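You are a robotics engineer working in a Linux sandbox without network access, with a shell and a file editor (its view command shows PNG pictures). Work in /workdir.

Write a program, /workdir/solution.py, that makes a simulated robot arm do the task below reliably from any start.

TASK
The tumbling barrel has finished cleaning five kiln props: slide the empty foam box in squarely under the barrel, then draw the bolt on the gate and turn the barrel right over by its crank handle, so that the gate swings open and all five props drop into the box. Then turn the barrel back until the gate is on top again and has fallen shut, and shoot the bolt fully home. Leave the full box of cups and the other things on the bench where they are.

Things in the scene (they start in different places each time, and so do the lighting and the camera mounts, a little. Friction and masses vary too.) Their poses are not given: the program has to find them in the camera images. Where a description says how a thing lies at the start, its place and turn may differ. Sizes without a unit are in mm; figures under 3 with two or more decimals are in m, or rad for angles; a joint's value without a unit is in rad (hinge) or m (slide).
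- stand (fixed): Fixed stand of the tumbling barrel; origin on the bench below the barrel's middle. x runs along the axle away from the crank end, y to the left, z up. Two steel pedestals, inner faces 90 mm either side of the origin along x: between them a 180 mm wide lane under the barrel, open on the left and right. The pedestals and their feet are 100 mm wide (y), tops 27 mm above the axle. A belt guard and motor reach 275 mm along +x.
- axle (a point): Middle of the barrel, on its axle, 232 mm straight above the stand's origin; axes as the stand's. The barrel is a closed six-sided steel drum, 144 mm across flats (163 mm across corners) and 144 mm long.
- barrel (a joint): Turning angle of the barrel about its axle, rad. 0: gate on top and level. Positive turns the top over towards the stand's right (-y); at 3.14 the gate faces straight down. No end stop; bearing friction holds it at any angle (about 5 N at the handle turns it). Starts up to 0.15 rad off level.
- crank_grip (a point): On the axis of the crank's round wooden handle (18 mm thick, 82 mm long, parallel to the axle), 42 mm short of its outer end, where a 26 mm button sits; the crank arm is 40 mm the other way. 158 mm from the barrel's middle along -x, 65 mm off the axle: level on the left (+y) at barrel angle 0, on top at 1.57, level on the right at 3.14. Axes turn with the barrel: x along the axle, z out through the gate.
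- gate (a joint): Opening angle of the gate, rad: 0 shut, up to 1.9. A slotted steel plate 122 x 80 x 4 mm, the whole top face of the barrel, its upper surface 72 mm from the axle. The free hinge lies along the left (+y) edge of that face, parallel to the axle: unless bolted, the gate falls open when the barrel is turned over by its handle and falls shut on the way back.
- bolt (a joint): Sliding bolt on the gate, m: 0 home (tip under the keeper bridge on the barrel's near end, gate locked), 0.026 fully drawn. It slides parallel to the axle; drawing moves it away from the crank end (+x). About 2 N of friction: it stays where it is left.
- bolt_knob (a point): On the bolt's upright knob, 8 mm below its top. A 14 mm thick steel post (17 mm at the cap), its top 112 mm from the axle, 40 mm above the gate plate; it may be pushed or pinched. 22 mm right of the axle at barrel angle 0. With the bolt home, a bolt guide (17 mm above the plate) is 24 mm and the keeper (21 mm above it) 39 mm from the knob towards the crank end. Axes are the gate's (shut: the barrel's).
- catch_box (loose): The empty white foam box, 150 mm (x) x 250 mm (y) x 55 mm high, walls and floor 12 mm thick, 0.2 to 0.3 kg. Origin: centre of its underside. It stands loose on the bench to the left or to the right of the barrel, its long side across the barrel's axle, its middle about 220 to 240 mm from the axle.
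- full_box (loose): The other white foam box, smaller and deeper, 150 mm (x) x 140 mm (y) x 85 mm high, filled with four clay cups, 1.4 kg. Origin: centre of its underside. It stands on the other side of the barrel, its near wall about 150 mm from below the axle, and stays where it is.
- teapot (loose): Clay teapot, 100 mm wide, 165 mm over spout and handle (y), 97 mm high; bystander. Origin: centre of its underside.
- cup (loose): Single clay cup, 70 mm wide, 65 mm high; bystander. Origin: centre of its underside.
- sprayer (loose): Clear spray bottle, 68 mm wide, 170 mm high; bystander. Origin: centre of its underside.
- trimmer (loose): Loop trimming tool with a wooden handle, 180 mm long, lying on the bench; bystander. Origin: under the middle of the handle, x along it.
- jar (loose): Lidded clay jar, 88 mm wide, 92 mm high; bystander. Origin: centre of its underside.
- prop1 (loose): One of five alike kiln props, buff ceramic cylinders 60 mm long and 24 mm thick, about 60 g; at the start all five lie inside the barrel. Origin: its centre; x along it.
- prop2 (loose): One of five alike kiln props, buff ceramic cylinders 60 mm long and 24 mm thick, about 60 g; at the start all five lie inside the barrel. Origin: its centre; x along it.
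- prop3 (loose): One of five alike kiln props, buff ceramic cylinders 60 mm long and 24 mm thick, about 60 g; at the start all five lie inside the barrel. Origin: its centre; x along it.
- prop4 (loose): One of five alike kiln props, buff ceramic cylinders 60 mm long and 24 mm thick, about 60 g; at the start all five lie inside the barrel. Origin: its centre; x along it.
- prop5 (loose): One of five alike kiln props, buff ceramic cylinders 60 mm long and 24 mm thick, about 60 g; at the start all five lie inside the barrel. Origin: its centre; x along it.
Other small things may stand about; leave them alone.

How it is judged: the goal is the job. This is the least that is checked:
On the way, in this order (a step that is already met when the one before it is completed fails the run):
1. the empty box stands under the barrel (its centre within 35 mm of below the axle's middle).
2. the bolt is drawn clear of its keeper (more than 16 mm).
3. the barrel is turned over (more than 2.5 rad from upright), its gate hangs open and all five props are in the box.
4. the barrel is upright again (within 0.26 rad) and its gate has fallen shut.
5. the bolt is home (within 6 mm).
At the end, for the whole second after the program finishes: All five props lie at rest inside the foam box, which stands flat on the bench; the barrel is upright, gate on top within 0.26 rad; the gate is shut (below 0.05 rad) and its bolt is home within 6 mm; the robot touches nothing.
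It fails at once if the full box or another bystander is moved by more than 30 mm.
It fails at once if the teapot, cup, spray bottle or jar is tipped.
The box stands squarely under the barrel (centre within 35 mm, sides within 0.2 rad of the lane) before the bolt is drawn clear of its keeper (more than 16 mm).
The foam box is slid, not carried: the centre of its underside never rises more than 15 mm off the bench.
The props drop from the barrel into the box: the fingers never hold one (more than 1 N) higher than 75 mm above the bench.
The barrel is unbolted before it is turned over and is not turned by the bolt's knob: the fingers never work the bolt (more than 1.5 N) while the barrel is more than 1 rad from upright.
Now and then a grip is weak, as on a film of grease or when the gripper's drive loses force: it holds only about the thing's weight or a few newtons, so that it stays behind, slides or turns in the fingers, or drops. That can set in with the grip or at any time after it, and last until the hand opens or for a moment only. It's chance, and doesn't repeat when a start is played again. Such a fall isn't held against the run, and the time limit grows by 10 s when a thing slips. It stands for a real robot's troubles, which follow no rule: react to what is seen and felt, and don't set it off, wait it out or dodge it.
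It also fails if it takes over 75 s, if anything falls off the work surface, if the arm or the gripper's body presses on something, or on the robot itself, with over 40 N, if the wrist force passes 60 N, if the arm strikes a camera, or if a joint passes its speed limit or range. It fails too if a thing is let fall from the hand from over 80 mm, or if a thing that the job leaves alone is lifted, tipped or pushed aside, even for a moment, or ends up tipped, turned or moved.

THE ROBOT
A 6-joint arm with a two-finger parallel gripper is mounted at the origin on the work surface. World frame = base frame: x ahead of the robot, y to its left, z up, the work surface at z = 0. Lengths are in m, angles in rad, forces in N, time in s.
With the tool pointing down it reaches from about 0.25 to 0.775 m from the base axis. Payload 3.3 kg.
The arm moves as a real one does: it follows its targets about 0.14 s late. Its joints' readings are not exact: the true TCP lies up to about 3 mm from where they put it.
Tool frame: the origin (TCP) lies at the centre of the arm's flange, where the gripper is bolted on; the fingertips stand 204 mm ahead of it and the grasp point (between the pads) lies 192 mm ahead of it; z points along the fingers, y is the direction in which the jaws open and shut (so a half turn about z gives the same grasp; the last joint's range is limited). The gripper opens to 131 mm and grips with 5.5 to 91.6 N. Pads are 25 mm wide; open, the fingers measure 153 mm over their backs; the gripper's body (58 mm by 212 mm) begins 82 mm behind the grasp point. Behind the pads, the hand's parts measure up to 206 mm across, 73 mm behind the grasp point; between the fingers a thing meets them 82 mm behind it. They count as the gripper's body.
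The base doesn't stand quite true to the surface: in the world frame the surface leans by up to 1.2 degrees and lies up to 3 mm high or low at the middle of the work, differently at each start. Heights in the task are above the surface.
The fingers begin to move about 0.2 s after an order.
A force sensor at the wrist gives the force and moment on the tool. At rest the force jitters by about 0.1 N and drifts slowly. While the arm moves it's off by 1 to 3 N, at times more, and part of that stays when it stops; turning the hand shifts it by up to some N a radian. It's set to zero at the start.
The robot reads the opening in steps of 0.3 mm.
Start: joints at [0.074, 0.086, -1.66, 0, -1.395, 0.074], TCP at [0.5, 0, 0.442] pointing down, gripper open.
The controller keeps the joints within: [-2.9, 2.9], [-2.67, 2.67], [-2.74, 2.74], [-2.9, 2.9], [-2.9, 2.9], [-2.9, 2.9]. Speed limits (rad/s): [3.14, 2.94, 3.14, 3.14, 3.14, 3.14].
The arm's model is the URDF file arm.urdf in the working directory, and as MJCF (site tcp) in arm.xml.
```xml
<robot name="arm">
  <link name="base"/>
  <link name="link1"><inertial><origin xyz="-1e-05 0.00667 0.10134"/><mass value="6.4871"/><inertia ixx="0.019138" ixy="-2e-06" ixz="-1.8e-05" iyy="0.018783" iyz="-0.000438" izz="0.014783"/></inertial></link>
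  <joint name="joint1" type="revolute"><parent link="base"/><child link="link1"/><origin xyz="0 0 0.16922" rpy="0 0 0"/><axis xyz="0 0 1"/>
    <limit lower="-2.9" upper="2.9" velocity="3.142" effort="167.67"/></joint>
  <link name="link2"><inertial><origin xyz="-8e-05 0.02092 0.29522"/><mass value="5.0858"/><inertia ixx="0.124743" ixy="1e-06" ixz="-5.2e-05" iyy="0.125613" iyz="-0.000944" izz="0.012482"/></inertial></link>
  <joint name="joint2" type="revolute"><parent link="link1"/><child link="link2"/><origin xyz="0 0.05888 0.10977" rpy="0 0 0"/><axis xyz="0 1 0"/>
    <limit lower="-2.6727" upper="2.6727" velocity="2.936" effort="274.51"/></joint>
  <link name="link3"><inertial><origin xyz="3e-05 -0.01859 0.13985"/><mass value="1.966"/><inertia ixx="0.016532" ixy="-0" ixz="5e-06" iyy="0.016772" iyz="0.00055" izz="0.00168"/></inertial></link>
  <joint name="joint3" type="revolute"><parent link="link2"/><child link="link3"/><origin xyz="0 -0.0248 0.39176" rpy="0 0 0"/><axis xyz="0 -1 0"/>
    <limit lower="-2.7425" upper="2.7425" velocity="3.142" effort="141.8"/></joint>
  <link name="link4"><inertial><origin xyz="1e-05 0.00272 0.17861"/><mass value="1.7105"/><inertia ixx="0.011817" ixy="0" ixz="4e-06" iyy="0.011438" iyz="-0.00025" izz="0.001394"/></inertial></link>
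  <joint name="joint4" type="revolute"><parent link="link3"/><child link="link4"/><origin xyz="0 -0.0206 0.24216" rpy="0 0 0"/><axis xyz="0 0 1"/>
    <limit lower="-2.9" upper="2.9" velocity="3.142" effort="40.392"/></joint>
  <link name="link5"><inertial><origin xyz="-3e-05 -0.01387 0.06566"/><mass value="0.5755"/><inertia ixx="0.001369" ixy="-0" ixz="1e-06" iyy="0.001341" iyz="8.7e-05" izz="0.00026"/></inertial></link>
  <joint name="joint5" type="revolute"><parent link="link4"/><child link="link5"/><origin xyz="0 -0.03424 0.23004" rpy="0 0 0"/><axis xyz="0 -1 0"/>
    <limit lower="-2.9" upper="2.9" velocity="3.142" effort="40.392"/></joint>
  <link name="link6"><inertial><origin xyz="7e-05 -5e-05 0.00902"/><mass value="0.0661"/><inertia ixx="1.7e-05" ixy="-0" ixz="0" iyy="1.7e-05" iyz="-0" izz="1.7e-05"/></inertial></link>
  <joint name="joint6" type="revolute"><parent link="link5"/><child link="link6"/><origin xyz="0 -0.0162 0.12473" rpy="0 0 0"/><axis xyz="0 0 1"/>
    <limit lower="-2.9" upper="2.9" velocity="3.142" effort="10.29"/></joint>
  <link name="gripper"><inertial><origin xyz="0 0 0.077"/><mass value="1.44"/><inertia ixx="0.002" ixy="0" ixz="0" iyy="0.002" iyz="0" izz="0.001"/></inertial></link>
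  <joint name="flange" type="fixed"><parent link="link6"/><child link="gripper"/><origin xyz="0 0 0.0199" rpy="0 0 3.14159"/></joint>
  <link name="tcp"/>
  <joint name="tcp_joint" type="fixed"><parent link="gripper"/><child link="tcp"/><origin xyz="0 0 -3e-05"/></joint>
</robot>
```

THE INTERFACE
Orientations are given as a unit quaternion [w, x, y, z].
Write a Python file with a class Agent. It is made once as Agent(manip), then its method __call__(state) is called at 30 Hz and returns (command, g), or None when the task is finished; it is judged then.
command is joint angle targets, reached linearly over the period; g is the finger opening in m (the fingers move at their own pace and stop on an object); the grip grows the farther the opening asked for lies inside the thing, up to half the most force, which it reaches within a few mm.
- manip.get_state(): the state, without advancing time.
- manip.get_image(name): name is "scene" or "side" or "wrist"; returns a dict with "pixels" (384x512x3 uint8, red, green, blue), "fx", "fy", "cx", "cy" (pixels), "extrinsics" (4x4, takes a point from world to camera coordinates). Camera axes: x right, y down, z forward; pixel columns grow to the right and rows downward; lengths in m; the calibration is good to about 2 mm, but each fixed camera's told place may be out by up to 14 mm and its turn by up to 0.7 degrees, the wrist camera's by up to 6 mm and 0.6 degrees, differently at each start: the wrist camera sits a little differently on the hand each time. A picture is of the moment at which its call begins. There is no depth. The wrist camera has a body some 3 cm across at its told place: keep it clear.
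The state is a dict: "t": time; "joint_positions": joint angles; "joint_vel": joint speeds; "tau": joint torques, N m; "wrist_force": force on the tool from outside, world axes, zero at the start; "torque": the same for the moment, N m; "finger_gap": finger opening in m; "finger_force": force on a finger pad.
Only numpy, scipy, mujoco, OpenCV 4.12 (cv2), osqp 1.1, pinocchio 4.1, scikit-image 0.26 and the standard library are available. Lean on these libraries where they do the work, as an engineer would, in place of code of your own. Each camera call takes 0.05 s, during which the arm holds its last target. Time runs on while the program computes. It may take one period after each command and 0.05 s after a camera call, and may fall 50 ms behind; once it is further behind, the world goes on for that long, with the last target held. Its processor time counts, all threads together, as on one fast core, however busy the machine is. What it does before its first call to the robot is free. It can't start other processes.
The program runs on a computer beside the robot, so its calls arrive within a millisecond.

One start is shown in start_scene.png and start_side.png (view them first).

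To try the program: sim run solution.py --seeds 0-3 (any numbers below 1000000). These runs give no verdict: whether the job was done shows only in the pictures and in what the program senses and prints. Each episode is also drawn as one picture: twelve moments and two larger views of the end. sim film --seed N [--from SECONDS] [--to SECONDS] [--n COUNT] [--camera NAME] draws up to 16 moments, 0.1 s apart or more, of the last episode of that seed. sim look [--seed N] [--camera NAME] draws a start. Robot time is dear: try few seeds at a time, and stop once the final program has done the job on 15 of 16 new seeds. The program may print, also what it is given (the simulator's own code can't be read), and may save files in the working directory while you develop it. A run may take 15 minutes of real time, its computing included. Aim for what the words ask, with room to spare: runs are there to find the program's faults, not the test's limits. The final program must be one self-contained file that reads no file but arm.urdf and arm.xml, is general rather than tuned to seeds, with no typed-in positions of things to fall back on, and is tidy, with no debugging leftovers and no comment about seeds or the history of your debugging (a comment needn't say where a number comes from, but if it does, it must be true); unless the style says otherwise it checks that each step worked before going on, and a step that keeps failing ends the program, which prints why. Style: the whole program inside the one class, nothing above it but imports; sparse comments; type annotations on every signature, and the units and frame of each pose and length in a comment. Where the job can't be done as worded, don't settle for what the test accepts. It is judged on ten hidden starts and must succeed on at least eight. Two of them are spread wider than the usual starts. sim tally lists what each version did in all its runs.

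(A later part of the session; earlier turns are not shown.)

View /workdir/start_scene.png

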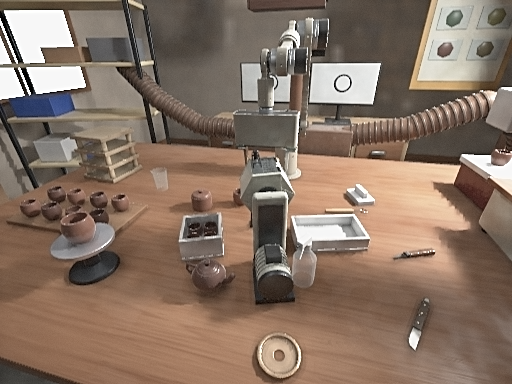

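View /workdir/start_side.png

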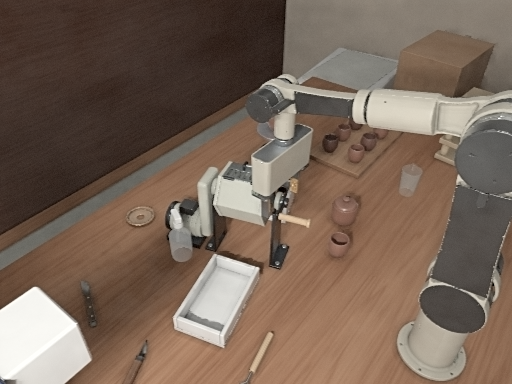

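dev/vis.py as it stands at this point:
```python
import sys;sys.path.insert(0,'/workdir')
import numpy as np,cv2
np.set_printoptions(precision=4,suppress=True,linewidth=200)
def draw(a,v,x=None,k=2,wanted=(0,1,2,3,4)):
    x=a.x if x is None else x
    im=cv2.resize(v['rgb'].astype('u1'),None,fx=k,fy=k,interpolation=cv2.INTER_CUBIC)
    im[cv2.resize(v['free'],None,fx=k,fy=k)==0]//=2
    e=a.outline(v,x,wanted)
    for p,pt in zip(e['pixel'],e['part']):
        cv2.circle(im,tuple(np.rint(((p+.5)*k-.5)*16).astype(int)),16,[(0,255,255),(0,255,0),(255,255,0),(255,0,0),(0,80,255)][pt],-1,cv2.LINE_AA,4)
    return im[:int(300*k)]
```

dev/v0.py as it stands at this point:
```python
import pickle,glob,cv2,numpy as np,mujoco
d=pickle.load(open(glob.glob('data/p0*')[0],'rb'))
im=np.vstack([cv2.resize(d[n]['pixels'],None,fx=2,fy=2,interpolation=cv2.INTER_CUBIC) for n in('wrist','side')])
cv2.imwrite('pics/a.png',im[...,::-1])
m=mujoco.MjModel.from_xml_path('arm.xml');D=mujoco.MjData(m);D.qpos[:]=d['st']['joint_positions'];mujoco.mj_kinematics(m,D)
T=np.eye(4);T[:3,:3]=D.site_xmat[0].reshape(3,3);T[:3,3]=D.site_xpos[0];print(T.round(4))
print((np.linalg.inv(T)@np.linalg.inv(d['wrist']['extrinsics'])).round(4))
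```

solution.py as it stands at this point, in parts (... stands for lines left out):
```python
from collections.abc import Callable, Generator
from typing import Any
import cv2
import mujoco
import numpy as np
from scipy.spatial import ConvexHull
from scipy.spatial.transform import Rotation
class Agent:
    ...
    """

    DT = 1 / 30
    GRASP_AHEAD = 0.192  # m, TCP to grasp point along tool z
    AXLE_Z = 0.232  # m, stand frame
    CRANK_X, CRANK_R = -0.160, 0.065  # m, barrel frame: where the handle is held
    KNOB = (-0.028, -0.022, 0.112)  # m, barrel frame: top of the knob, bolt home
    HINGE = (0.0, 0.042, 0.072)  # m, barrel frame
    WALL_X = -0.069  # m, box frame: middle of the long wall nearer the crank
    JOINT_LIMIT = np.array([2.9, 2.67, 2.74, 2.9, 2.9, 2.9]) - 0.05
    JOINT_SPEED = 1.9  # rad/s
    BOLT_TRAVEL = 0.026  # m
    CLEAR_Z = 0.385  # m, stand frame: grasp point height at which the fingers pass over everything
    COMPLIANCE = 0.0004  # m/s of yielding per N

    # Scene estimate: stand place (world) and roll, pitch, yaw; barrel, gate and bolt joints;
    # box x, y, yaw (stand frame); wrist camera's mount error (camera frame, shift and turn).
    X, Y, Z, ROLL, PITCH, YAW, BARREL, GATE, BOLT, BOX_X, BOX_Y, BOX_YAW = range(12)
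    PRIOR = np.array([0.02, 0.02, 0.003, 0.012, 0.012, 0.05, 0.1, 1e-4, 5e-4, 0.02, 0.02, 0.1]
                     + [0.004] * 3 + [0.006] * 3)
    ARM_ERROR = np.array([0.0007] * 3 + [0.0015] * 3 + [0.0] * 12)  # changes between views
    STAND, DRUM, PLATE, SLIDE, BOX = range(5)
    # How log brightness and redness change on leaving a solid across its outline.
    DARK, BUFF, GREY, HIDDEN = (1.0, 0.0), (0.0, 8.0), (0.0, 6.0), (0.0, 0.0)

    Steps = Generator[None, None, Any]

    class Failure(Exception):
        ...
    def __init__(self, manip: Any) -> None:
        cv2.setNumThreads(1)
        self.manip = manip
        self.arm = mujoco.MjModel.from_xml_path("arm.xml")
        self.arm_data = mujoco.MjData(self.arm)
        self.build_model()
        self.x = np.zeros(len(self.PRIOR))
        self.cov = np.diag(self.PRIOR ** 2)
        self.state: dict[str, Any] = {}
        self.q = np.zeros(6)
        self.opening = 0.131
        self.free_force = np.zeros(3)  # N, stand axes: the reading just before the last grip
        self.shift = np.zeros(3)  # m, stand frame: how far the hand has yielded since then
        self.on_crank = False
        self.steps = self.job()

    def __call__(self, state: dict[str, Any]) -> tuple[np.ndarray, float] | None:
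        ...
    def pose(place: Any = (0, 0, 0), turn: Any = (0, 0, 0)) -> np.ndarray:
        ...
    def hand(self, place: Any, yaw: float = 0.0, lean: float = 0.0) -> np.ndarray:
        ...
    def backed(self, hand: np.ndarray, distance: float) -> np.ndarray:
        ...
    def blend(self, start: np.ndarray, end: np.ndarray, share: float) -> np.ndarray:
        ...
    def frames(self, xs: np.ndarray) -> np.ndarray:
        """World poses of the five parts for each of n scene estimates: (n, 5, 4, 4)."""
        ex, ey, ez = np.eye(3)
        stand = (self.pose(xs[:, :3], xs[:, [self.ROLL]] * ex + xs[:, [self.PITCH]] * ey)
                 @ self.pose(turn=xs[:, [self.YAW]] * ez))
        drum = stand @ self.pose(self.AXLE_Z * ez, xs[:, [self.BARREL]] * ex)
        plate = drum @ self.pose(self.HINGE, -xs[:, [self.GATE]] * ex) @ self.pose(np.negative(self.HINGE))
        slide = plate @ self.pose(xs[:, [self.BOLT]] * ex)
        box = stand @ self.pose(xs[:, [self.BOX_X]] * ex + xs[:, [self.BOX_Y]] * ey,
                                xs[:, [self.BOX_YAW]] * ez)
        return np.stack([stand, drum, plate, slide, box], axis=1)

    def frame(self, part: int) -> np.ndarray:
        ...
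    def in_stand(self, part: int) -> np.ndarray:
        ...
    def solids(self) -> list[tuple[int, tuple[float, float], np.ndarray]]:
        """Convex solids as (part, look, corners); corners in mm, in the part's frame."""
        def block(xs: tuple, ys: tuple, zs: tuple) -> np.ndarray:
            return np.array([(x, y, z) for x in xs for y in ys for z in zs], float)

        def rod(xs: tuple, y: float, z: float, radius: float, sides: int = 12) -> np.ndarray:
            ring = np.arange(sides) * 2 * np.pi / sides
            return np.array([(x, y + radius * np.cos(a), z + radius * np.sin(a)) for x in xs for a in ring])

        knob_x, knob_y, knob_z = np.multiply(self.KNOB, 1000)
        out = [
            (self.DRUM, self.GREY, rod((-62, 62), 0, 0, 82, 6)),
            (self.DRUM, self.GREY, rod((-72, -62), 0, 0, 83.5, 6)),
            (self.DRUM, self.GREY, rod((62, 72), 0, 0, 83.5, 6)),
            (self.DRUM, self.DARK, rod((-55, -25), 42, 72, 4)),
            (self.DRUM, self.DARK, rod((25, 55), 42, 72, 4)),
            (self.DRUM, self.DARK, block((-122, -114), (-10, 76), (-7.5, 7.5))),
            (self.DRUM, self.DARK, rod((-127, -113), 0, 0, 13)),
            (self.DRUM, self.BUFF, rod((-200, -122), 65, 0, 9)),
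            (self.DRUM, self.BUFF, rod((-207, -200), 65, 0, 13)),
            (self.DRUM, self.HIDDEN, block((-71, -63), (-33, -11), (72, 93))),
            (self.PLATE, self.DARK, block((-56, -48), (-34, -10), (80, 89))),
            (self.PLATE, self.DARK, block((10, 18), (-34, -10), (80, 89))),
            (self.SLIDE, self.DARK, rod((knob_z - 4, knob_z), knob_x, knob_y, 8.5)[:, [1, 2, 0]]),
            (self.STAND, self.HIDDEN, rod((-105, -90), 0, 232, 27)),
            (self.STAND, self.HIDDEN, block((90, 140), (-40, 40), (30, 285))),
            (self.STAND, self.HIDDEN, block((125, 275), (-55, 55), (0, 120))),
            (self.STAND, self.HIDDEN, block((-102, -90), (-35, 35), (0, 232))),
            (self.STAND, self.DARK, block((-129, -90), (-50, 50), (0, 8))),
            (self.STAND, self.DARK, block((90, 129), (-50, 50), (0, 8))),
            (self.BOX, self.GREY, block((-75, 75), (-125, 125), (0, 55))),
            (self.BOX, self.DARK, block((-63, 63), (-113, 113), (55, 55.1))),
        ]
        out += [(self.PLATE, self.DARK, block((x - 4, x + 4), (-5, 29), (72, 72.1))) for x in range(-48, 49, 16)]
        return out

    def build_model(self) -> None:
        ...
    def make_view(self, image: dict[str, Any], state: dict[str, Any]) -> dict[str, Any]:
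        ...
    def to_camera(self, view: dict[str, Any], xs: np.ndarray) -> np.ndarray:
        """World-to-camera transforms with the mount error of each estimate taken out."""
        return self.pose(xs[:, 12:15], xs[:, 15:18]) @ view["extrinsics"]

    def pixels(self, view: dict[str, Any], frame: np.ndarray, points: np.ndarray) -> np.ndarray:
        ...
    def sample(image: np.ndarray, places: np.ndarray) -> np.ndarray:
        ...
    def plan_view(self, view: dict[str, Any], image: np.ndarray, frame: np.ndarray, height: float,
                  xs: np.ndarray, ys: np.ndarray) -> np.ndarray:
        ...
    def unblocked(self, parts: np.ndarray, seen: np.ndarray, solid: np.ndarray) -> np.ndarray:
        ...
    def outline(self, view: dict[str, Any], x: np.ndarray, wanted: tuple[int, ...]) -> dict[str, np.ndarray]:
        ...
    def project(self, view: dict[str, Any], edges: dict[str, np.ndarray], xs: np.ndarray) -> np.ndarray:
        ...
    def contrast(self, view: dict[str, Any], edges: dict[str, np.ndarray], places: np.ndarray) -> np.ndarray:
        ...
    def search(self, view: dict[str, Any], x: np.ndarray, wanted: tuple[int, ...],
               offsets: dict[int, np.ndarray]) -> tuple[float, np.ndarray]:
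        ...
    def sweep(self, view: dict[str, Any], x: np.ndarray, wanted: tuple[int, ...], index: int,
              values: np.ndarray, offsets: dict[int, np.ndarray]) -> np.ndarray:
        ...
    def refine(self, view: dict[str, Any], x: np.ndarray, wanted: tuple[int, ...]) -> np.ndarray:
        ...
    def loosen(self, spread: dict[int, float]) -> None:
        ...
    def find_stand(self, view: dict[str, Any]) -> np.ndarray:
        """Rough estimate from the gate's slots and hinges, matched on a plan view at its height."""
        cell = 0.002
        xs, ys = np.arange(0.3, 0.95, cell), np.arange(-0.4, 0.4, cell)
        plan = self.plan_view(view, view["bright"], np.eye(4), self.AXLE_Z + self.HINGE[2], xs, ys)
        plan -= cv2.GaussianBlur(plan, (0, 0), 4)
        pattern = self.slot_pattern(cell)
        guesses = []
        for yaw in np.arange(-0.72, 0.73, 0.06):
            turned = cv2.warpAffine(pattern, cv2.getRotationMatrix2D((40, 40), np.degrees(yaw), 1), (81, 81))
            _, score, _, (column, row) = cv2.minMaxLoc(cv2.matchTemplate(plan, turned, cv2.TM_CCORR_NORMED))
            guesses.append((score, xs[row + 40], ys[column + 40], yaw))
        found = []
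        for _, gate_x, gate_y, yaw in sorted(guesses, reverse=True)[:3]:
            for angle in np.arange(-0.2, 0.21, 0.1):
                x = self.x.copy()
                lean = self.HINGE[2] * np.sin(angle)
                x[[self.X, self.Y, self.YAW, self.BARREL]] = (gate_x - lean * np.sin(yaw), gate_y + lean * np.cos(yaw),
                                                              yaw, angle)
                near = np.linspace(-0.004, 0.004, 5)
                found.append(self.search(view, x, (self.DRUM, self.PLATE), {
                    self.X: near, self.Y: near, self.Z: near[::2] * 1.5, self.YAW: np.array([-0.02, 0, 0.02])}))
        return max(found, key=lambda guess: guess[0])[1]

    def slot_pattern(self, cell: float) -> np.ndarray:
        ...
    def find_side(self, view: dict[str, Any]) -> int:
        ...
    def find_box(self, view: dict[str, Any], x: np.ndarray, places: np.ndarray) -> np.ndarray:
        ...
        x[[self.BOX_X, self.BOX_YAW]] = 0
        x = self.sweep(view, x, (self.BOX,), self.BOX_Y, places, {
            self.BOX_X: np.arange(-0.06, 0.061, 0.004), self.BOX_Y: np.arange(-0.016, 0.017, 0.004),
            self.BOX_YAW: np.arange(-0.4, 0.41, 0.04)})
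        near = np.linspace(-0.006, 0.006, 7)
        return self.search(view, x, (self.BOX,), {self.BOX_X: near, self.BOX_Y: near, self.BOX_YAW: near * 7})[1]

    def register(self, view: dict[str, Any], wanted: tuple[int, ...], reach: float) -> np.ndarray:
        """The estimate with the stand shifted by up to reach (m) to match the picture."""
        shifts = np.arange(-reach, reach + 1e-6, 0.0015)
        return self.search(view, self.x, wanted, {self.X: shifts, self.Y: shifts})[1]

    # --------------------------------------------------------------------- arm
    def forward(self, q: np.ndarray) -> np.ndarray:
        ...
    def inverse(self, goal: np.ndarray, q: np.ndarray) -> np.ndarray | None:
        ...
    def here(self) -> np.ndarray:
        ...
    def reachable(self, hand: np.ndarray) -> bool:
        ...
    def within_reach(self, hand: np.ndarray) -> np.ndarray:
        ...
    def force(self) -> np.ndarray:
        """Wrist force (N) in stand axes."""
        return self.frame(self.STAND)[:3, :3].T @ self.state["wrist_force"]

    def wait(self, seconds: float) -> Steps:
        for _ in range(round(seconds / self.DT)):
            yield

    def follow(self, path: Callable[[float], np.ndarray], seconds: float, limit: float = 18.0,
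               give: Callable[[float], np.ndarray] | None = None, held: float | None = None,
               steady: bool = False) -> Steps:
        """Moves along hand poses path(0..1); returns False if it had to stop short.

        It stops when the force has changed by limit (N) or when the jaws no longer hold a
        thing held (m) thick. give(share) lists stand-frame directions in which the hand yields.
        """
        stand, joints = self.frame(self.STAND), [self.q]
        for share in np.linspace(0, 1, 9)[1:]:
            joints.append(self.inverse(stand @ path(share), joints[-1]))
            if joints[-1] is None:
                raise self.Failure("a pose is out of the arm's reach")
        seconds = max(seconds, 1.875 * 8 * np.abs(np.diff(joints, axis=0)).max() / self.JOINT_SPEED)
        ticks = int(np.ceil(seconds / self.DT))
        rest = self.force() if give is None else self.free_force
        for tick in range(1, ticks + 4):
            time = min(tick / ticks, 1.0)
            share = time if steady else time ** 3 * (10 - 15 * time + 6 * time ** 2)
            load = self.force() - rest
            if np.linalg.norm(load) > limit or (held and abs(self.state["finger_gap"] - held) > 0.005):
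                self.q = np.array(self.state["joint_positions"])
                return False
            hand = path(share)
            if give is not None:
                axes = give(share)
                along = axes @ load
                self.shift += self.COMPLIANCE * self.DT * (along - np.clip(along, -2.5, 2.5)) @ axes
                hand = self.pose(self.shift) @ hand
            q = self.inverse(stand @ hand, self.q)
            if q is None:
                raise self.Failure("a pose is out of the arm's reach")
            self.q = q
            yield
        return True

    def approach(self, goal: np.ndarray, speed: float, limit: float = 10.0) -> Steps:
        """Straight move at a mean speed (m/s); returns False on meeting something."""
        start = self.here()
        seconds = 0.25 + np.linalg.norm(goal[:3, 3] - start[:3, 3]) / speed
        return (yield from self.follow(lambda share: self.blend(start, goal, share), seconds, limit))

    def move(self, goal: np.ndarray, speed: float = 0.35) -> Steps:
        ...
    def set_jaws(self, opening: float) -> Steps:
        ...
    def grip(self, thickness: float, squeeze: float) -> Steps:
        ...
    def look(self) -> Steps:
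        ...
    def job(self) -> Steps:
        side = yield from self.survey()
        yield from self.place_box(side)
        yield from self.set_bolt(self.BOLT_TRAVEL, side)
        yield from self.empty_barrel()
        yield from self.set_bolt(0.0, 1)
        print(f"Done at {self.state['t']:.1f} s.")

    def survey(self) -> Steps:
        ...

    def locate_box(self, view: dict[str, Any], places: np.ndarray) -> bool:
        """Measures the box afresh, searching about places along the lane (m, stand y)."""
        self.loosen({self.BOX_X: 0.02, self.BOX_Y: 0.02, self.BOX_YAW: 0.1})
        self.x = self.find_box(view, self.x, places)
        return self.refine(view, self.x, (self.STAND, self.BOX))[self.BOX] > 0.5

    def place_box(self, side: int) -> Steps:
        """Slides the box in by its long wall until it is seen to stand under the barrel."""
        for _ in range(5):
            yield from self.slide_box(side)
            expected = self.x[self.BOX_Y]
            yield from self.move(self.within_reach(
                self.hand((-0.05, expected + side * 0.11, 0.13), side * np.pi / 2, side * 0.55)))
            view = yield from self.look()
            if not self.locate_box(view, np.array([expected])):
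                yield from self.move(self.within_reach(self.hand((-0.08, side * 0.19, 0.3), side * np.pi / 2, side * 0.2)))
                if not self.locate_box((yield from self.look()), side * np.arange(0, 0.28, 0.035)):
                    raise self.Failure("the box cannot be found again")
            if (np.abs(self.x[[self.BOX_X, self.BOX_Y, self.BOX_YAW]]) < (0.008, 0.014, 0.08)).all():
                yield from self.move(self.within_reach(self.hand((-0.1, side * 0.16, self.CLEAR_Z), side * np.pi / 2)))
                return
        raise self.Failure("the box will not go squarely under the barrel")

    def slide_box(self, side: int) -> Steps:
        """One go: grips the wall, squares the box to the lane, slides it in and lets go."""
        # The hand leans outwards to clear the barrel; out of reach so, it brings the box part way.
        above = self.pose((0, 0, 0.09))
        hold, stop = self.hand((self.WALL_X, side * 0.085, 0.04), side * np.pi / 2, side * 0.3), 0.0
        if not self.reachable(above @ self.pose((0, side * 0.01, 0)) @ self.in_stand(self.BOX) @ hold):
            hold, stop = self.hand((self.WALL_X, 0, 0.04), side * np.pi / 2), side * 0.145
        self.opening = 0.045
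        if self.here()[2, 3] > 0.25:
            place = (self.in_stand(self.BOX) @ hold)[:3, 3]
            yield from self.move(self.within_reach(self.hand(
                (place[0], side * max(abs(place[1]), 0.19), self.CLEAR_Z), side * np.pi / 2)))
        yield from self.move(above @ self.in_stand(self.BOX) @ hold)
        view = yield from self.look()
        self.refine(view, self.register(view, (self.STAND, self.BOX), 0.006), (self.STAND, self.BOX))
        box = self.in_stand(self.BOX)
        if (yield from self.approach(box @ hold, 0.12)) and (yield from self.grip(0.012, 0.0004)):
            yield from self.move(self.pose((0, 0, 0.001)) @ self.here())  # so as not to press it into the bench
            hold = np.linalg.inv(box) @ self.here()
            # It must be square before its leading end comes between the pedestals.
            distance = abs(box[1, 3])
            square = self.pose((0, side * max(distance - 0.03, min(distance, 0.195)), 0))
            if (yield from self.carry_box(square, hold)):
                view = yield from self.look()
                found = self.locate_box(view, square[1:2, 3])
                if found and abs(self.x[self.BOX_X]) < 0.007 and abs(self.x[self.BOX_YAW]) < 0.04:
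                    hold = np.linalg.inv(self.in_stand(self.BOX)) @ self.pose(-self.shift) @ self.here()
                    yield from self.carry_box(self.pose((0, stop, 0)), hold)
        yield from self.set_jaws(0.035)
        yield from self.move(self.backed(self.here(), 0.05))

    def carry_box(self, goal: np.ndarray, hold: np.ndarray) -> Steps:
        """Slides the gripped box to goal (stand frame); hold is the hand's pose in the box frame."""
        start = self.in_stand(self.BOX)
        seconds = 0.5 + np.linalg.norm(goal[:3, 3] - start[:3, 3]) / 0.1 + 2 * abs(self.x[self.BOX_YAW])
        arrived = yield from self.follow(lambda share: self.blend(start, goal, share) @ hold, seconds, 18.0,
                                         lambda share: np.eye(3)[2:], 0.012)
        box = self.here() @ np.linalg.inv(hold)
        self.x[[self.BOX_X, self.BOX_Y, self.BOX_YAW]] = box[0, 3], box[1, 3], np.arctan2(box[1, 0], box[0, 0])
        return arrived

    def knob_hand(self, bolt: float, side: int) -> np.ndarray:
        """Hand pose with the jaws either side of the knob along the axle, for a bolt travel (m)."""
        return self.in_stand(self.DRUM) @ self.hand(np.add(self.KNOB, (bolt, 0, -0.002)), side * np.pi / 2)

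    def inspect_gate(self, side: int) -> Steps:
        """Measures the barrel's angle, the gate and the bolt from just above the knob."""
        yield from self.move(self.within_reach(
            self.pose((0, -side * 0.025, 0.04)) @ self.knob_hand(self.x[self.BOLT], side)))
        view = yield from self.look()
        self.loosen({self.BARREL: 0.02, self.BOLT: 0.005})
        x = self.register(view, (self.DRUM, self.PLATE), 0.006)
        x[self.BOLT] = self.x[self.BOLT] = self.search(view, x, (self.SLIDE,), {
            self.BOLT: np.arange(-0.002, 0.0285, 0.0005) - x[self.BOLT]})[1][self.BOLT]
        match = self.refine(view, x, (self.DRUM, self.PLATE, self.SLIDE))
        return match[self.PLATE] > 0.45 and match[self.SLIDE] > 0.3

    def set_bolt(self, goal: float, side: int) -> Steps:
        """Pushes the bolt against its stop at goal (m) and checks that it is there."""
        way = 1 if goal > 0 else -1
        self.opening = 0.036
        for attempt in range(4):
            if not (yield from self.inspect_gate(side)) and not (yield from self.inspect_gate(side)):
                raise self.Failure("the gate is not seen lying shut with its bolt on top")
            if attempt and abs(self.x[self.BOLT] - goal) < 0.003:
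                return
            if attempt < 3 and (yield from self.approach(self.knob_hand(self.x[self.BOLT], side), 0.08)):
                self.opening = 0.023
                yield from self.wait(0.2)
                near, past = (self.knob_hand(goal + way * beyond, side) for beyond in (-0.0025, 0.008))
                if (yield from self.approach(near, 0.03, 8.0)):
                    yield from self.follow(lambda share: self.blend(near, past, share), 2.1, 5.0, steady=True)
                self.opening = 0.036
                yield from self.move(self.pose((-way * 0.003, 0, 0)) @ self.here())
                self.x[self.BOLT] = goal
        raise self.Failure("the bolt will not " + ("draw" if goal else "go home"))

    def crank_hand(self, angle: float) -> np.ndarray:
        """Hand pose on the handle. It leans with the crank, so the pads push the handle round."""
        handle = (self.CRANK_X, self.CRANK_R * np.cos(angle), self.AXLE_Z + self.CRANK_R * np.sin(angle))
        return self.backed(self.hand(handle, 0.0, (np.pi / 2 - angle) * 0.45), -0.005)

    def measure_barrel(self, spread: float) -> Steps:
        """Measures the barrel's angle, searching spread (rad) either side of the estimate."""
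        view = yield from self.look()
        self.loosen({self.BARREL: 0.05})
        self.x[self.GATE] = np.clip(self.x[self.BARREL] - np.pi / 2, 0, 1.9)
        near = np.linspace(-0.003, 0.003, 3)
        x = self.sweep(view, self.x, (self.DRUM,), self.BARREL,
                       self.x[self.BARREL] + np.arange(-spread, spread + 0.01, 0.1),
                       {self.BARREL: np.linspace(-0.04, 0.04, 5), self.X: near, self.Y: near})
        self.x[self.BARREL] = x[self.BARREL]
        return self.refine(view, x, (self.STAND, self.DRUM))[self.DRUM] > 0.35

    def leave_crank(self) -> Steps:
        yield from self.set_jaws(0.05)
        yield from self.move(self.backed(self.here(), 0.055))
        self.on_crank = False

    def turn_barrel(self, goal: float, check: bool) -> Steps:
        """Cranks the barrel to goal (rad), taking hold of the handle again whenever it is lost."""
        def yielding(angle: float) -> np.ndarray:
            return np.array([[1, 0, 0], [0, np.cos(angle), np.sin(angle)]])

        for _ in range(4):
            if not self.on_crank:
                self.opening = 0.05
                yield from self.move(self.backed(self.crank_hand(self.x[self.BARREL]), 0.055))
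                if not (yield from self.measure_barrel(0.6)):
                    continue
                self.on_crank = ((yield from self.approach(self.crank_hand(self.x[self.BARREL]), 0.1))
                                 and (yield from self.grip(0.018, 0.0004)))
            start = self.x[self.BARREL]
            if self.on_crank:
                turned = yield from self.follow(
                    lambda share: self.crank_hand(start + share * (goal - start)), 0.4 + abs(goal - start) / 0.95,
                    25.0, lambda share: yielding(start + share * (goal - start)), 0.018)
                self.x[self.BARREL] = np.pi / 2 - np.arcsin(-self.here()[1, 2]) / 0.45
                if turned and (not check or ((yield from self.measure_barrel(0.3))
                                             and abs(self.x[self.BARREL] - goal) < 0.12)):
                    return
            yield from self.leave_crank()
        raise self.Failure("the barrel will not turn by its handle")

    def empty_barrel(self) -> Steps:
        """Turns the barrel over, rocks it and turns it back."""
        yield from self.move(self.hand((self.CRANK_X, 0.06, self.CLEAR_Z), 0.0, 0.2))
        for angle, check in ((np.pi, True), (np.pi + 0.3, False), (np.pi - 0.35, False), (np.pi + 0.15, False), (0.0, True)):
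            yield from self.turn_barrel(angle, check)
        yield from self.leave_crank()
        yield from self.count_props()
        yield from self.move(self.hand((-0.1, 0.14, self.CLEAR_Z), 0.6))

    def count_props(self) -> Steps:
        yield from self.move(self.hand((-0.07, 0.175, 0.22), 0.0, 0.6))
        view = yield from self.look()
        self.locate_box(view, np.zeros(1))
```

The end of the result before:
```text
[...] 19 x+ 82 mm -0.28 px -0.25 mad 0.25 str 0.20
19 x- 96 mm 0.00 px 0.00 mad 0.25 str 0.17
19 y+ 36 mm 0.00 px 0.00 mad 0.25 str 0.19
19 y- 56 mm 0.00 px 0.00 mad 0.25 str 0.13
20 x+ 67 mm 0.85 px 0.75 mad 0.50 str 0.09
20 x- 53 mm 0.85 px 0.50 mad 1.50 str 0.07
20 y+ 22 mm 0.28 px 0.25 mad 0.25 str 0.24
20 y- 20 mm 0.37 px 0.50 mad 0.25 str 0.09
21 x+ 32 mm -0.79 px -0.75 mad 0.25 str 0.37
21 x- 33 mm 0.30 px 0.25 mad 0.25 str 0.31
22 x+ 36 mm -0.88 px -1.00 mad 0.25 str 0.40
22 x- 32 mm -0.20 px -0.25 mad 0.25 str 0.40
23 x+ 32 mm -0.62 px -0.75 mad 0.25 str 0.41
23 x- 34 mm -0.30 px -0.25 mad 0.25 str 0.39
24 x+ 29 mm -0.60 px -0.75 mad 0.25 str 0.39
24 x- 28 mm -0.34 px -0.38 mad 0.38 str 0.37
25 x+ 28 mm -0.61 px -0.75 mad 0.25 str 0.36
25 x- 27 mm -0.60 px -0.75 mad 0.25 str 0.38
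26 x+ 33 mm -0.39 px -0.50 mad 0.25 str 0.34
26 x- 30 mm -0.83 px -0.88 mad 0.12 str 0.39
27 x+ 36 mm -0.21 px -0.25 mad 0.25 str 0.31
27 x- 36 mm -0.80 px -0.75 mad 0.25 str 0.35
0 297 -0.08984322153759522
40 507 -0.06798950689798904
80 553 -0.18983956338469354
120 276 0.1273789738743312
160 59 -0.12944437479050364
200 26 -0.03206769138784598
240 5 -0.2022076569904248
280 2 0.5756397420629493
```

```bash
cd /workdir; python - <<'E'
s=open('solution.py').read()
def R(a,b):
    global s
    assert a in s,a
    s=s.replace(a,b)
# state without the gate joint
R('''    # Scene estimate: stand place (world) and roll, pitch, yaw; barrel, gate and bolt joints;''','''    # Scene estimate: stand place (world) and roll, pitch, yaw; barrel angle and bolt travel;''')
R("BARREL, GATE, BOLT, BOX_X, BOX_Y, BOX_YAW = range(12)","BARREL, BOLT, BOX_X, BOX_Y, BOX_YAW = range(11)")
R("0.1, 1e-4, 5e-4","0.1, 5e-4");R("[0.0] * 12","[0.0] * 11")
R("self.pose(xs[:, 12:15], xs[:, 15:18])","self.pose(xs[:, -6:-3], xs[:, -3:])")
R('''        plate = drum @ self.pose(self.HINGE, -xs[:, [self.GATE]] * ex) @ self.pose(np.negative(self.HINGE))
        slide = plate @''','''        slide = drum @''')
R("[stand, drum, plate, slide, box]","[stand, drum, drum, slide, box]")
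R("    HINGE = (0.0, 0.042, 0.072)  # m, barrel frame\n","    GATE_Z = 0.072  # m, barrel frame: upper face of the shut gate\n")
s=s.replace("self.HINGE[2]","self.GATE_Z")
R("block((x - 4, x + 4), (-5, 29), (72, 72.1))) for x in range(-48, 49, 16)]","block((x - 3.7, x + 3.7), (-5, 29), (72, 72.1)))\n                for x in 16.1 * np.arange(-3, 4)]")
R("block((-129, -90), (-50, 50), (0, 8))","block((-129, -91), (-50, 50), (0, 8))");R("block((90, 129), (-50, 50), (0, 8))","block((91, 129), (-50, 50), (0, 8))")
R("rod((-207, -200)","rod((-205, -199)");R("rod((-200, -122)","rod((-199, -122)")
R("    COMPLIANCE = 0.0004  # m/s of yielding per N\n","")
R('''        self.free_force = np.zeros(3)  # N, stand axes: the reading just before the last grip
        self.shift = np.zeros(3)  # m, stand frame: how far the hand has yielded since then
''','')
a=s.index("    def follow(");b=s.index("    def approach(")
s=s[:a]+'''    def solve(self, goal: np.ndarray, q: np.ndarray) -> np.ndarray:
        found = self.inverse(goal, q)
        if found is None:
            raise self.Failure("a pose is out of the arm's reach")
        return found

    def follow(self, path: Callable[[float], np.ndarray], seconds: float, limit: float,
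               steady: bool = False, unloaded: np.ndarray | None = None) -> Steps:
        """Moves along hand poses path(0..1); stops and returns False if the force changes by limit (N).

        Given the unloaded force reading (N), it keeps the held box resting lightly on the bench.
        """
        stand, joints = self.frame(self.STAND), [self.q]
        for share in np.linspace(0, 1, 9)[1:]:
            joints.append(self.solve(stand @ path(share), joints[-1]))
        seconds = max(seconds, 1.875 * 8 * np.abs(np.diff(joints, axis=0)).max() / self.JOINT_SPEED)
        ticks = int(np.ceil(seconds / self.DT))
        rest, rise = self.force() if unloaded is None else unloaded, 0.0
        for tick in range(1, ticks + 4):
            time = min(tick / ticks, 1.0)
            share = time if steady else time ** 3 * (10 - 15 * time + 6 * time ** 2)
            load = self.force() - rest
            if np.linalg.norm(load) > limit:
                self.q = np.array(self.state["joint_positions"])
                return False
            if unloaded is not None:
                rise = np.clip(rise + 0.0004 * self.DT * (load[2] - 1.5), -0.004, 0.005)
            self.q = self.solve(stand @ self.pose((0, 0, rise)) @ path(share), self.q)
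            yield
        return True

'''+s[b:]
a=s.index("    def grip(");b=s.index("    def look(")
s=s[:a]+s[b:]
a=s.index("    def place_box(")
s=s[:a]+'''    def place_box(self, side: int) -> Steps:
        """Slides the box in by its long wall until it is seen to stand under the barrel."""
        yaw, lane = side * np.pi / 2, side * np.arange(0, 0.26, 0.032)
        for _ in range(5):
            yield from self.slide_box(side)
            outer = side * (max(side * self.x[self.BOX_Y], 0) + 0.11)
            for hand in (self.hand((-0.05, outer, 0.13), yaw, side * 0.55),
                         self.hand((-0.08, side * 0.19, 0.24), yaw, side * 0.3)):
                yield from self.move(self.within_reach(hand))
                if self.locate_box((yield from self.look()), lane):
                    break
            else:
                raise self.Failure("the box cannot be found again")
            if (np.abs(self.x[[self.BOX_X, self.BOX_Y, self.BOX_YAW]]) < (0.008, 0.014, 0.08)).all():
                yield from self.move(self.within_reach(self.hand((-0.1, side * 0.16, self.CLEAR_Z), yaw)))
                return
        raise self.Failure("the box will not go squarely under the barrel")

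    def slide_box(self, side: int) -> Steps:
        """One go: pinches the wall, squares the box to the lane, slides it in and lets go."""
        # The hand leans outwards to clear the barrel. If that is out of reach, it brings the box part way.
        yaw, above = side * np.pi / 2, self.pose((0, side * 0.015, 0.085))
        hold, stop = self.hand((self.WALL_X, side * 0.085, 0.04), yaw, side * 0.3), 0.0
        if not self.reachable(self.pose((0, side * 0.01, 0)) @ above @ self.in_stand(self.BOX) @ hold):
            hold, stop = self.hand((self.WALL_X, 0, 0.04), yaw), side * 0.145
        self.opening = 0.045
        if self.here()[2, 3] > 0.3:
            place = (self.in_stand(self.BOX) @ hold)[:3, 3]
            yield from self.move(self.within_reach(self.hand((place[0], place[1], self.CLEAR_Z), yaw)))
        yield from self.move(above @ self.in_stand(self.BOX) @ hold)
        view = yield from self.look()
        self.refine(view, self.register(view, (self.STAND, self.BOX), 0.006), (self.STAND, self.BOX))
        if (yield from self.approach(self.in_stand(self.BOX) @ hold, 0.12)):
            yield from self.wait(0.1)
            unloaded = self.force()
            yield from self.set_jaws(self.WALL - 0.0003)
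            # It must be square before its leading end comes between the pedestals.
            distance = side * self.x[self.BOX_Y]
            square = side * max(distance - 0.03, min(distance + 0.005, 0.195))
            if abs(self.state["finger_gap"] - self.WALL) < 0.003 and (yield from self.drag_box(square, unloaded)):
                found = self.locate_box((yield from self.look()), square + np.array([-0.032, 0, 0.032]))
                slip = self.x[[self.BOX_X, self.BOX_Y, self.BOX_YAW]] - (0, square, 0)
                if found and (np.abs(slip) < (0.007, 0.008, 0.04)).all():
                    yield from self.drag_box(stop, unloaded)
        yield from self.set_jaws(0.035)
        yield from self.move(self.backed(self.here(), 0.05))

    def drag_box(self, place: float, unloaded: np.ndarray) -> Steps:
        """Slides the pinched box to a place (m, stand y) on the lane's centre line."""
        start, goal = self.in_stand(self.BOX), self.pose((0, place, 0))
        hold = np.linalg.inv(start) @ self.here()
        seconds = 0.6 + np.linalg.norm(goal[:3, 3] - start[:3, 3]) / 0.1 + 3 * abs(self.x[self.BOX_YAW])
        arrived = yield from self.follow(lambda share: self.blend(start, goal, share) @ hold, seconds, 26.0,
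                                         unloaded=unloaded)
        box = self.here() @ np.linalg.inv(hold)
        self.x[[self.BOX_X, self.BOX_Y, self.BOX_YAW]] = box[0, 3], box[1, 3], np.arctan2(box[1, 0], box[0, 0])
        return arrived

    def knob_hand(self, bolt: float, side: int) -> np.ndarray:
        """Hand pose with the jaws either side of the knob along the axle, for a bolt travel (m)."""
        return self.in_stand(self.DRUM) @ self.hand(np.add(self.KNOB, (bolt, 0, -0.002)), side * np.pi / 2)

    def inspect_gate(self, side: int) -> Steps:
        """Measures barrel angle and bolt from above the knob; returns whether the gate is seen shut."""
        self.opening = 0.036
        for aside in (0.025, 0.045):
            yield from self.move(self.within_reach(
                self.pose((0, -side * aside, 0.04)) @ self.knob_hand(self.x[self.BOLT], side)))
            view = yield from self.look()
            self.loosen({self.BARREL: 0.05, self.BOLT: 0.005})
            x = self.find_angle(view, (self.DRUM, self.PLATE), 0.3)
            x = self.search(view, x, (self.SLIDE,), {self.BOLT: np.arange(-0.002, 0.0285, 0.0005) - x[self.BOLT]})[1]
            self.x[[self.BARREL, self.BOLT]] = x[[self.BARREL, self.BOLT]]
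            match = self.refine(view, x, (self.DRUM, self.PLATE, self.SLIDE))
            if match[self.PLATE] > 0.45 and match[self.SLIDE] > 0.3:
                return True
        return False

    def set_bolt(self, goal: float, side: int) -> Steps:
        """Pushes the bolt against its stop at goal (m) and checks that it is there."""
        way = 1 if goal > 0 else -1
        for _ in range(3):
            if (yield from self.approach(self.knob_hand(self.x[self.BOLT], side), 0.08)):
                self.opening = 0.023
                near, past = (self.knob_hand(goal + way * beyond, side) for beyond in (0.001, 0.012))
                if (yield from self.approach(near, 0.03, 8.0)):
                    yield from self.follow(lambda share: self.blend(near, past, share), 1.3, 5.0, steady=True)
                self.opening = 0.036
                yield from self.move(self.pose((-way * 0.003, 0, 0)) @ self.here())
                self.x[self.BOLT] = goal
            if not (yield from self.inspect_gate(side)):
                raise self.Failure("the bolt cannot be seen on a shut gate")
            if abs(self.x[self.BOLT] - goal) < 0.003:
                return
        raise self.Failure("the bolt will not " + ("draw" if goal else "go home"))

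    def crank_hand(self, angle: float) -> np.ndarray:
        """Hand pose with the handle between the pads at a barrel angle (rad).

        The hand leans with the crank so that a pad's face pushes the handle round, and reaches
        deeper either side of the top so that the handle rolls along the pad without jamming.
        """
        handle = (self.CRANK_X, self.CRANK_R * np.cos(angle), self.AXLE_Z + self.CRANK_R * np.sin(angle))
        return self.backed(self.hand(handle, 0.0, (np.pi / 2 - angle) / 2), 0.013 * np.sin(angle) - 0.016)

    def measure_barrel(self) -> Steps:
        """Updates the barrel's angle from a picture of the crank."""
        view = yield from self.look()
        self.x[self.BARREL] = self.find_angle(view, (self.DRUM,), 0.5)[self.BARREL]

    def leave_crank(self) -> Steps:
        yield from self.set_jaws(0.05)
        yield from self.move(self.backed(self.here(), 0.065))
        self.on_crank = False

    def turn_barrel(self, goal: float, check: bool = True) -> Steps:
        """Cranks the barrel to goal (rad), taking hold of the handle again whenever it is lost."""
        for _ in range(4):
            if not self.on_crank:
                self.opening = 0.05
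                yield from self.move(self.backed(self.crank_hand(self.x[self.BARREL]), 0.065))
                yield from self.measure_barrel()
                self.on_crank = yield from self.approach(self.crank_hand(self.x[self.BARREL]), 0.12)
                if self.on_crank:
                    yield from self.set_jaws(0.0195)  # the handle must be free to turn in the jaws
            if self.on_crank:
                start = self.x[self.BARREL]
                turned = yield from self.follow(lambda share: self.crank_hand(start + share * (goal - start)),
                                                0.4 + abs(goal - start) / 0.9, 28.0)
                self.x[self.BARREL] = np.pi / 2 + 2 * np.arcsin(self.here()[1, 2])
                if turned and check:
                    reached = self.x[self.BARREL]
                    yield from self.measure_barrel()
                    turned = abs(self.x[self.BARREL] - reached) < 0.18
                    if turned:
                        self.x[self.BARREL] = reached
                if turned:
                    return
            yield from self.leave_crank()
        raise self.Failure("the barrel will not turn by its handle")

    def crank(self, angles: tuple[float, ...]) -> Steps:
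        """Goes to the crank, turns the barrel through the angles (rad) and comes away above it."""
        self.opening = 0.05
        yield from self.move(self.hand((self.CRANK_X, 0.05, self.CLEAR_Z), 0.0, 0.2))
        for angle in angles:
            yield from self.turn_barrel(angle, check=abs(angle - self.x[self.BARREL]) > 1)
        yield from self.leave_crank()
        yield from self.move(self.hand((self.CRANK_X, 0.04, 0.36), 0.0, 0.2))

    def empty_barrel(self) -> Steps:
        """Turns the barrel over, rocks it and turns it back, until the props are seen in the box."""
        yield from self.crank((np.pi + 0.2, np.pi - 0.3, np.pi + 0.15, 0.0))
        yield from self.move(self.hand((-0.1, -0.17, 0.21), 0.0, -0.6))
        view = yield from self.look()
        self.locate_box(view, np.zeros(1))
        yield from self.move(self.within_reach(self.hand((-0.1, -0.13, self.CLEAR_Z), -0.7, -0.2)))

    def right_barrel(self) -> Steps:
        """Makes sure that the barrel is upright with its gate shut."""
        for _ in range(2):
            if (yield from self.inspect_gate(-1)) and abs(self.x[self.BARREL]) < 0.15:
                return
            yield from self.crank((0.0,))
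        if not (yield from self.inspect_gate(-1)) or abs(self.x[self.BARREL]) > 0.15:
            raise self.Failure("the barrel is not upright with its gate shut")
'''
R('''        yield from self.set_bolt(self.BOLT_TRAVEL, side)
        yield from self.empty_barrel()
        yield from self.set_bolt(0.0, 1)
''','''        if not (yield from self.inspect_gate(side)):
            raise self.Failure("the bolt cannot be found")
        yield from self.set_bolt(self.BOLT_TRAVEL, side)
        yield from self.empty_barrel()
        yield from self.right_barrel()
        yield from self.set_bolt(0.0, -1)
''')
R("    JOINT_LIMIT =","    WALL = 0.012  # m, thickness of the box's walls\n    JOINT_LIMIT =")
R('''    def register(''','''    def find_angle(self, view: dict[str, Any], wanted: tuple[int, ...], spread: float) -> np.ndarray:
        """The estimate with the barrel turned by up to spread (rad) to match the picture."""
        near = np.linspace(-0.0045, 0.0045, 7)
        return self.sweep(view, self.x, wanted, self.BARREL,
                          self.x[self.BARREL] + np.arange(-spread, spread + 0.01, 0.1),
                          {self.BARREL: np.linspace(-0.04, 0.04, 5), self.X: near, self.Y: near})

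    def register(''')
open('solution.py','w').write(s)
w=open('dev/wrap.txt').read().replace("shift {s.shift*1000} ","").replace("[:12]","[:11]").replace("[12:]","[11:]")
w=w.replace("    def follow(",'''    def find_angle(s,v,w,sp):
        r=super().find_angle(v,w,sp); s.views[-1]['fits'].append((r.copy(),w,None)); s.events.append(f"{s.state['t']:5.1f} view{len(s.views)-1} angle {s.x[6]:.3f} -> {r[6]:.3f} shift {(r-s.x)[:2]*1000}"); return r
    def follow(''')
open('dev/wrap.txt','w').write(w)
E
cat > dev/t2.py <<'E'
from vis import *
import pickle
from solution import Agent
a=Agent(None);D=pickle.load(open('data/r_b58e9ad0.pkl','rb'));ims=[]
for i in range(7,15):
    V=D['views'][i];a.x=np.delete(D['views'][6]['fits'][-1][0],7);a.x[6]=V['x0'][6];v=a.make_view(V['image'],V['state'])
    x=a.find_angle(v,(1,),.5);print(i,a.x[6],x[6],(x-a.x)[:2]);ims.append(draw(a,v,x,1,(1,)))
    near=np.linspace(-.0045,.0045,7)
    print(np.array([a.search(v,a.x+np.eye(17)[6]*d,(1,),{6:np.linspace(-.04,.04,5),0:near,1:near})[0] for d in np.arange(-.5,.51,.1)]).round(1))
cv2.imwrite('pics/a.png',np.vstack([np.hstack(ims[:4]),np.hstack(ims[4:])])[...,::-1])
E
python dev/t2.py
```

View /workdir/pics/a.png

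```text
7 -0.07144760369855163 -0.09144760369855175 [ 0.0045 -0.0045]
[3.2 2.5 2.2 2.3 3.7 5.  4.2 3.5 3.3 3.2 3.1]
8 0.7056230566463891 0.585623056646389 [ 0.003  -0.0015]
[3.6 3.5 3.1 4.6 5.2 4.7 4.6 4.2 3.7 3.6 3.5]
9 3.1415926515883594 2.9615926515883593 [0.0045 0.0045]
[2.2 1.7 2.4 3.7 3.5 3.  2.5 1.8 1.8 2.  1.9]
10 3.1007576120478 3.0207576120478 [0.0045 0.003 ]
[2.8 2.9 3.1 4.6 5.5 5.2 4.4 3.7 2.8 2.3 2.4]
11 3.1415926527245324 3.0815926527245323 [0.0045 0.0045]
[2.6 2.5 3.  3.3 4.8 4.4 4.3 4.1 3.6 3.7 3.4]
12 -2.3099744339560857e-10 0.07999999976900242 [ 0.0045 -0.0045]
[3.2 3.5 3.5 3.1 2.6 3.7 4.5 3.9 2.9 3.3 3.5]
13 0.1403134388193603 0.12031343881936017 [0. 0.]
[4.6 4.6 4.5 3.6 4.9 5.2 3.9 3.5 4.3 4.2 4.4]
14 -1.1362100149625576e-09 -1.13621012598486e-09 [ 0.003  -0.0015]
[3.4 3.8 3.6 3.3 4.  4.7 4.4 3.2 3.1 3.2 4.1]
```

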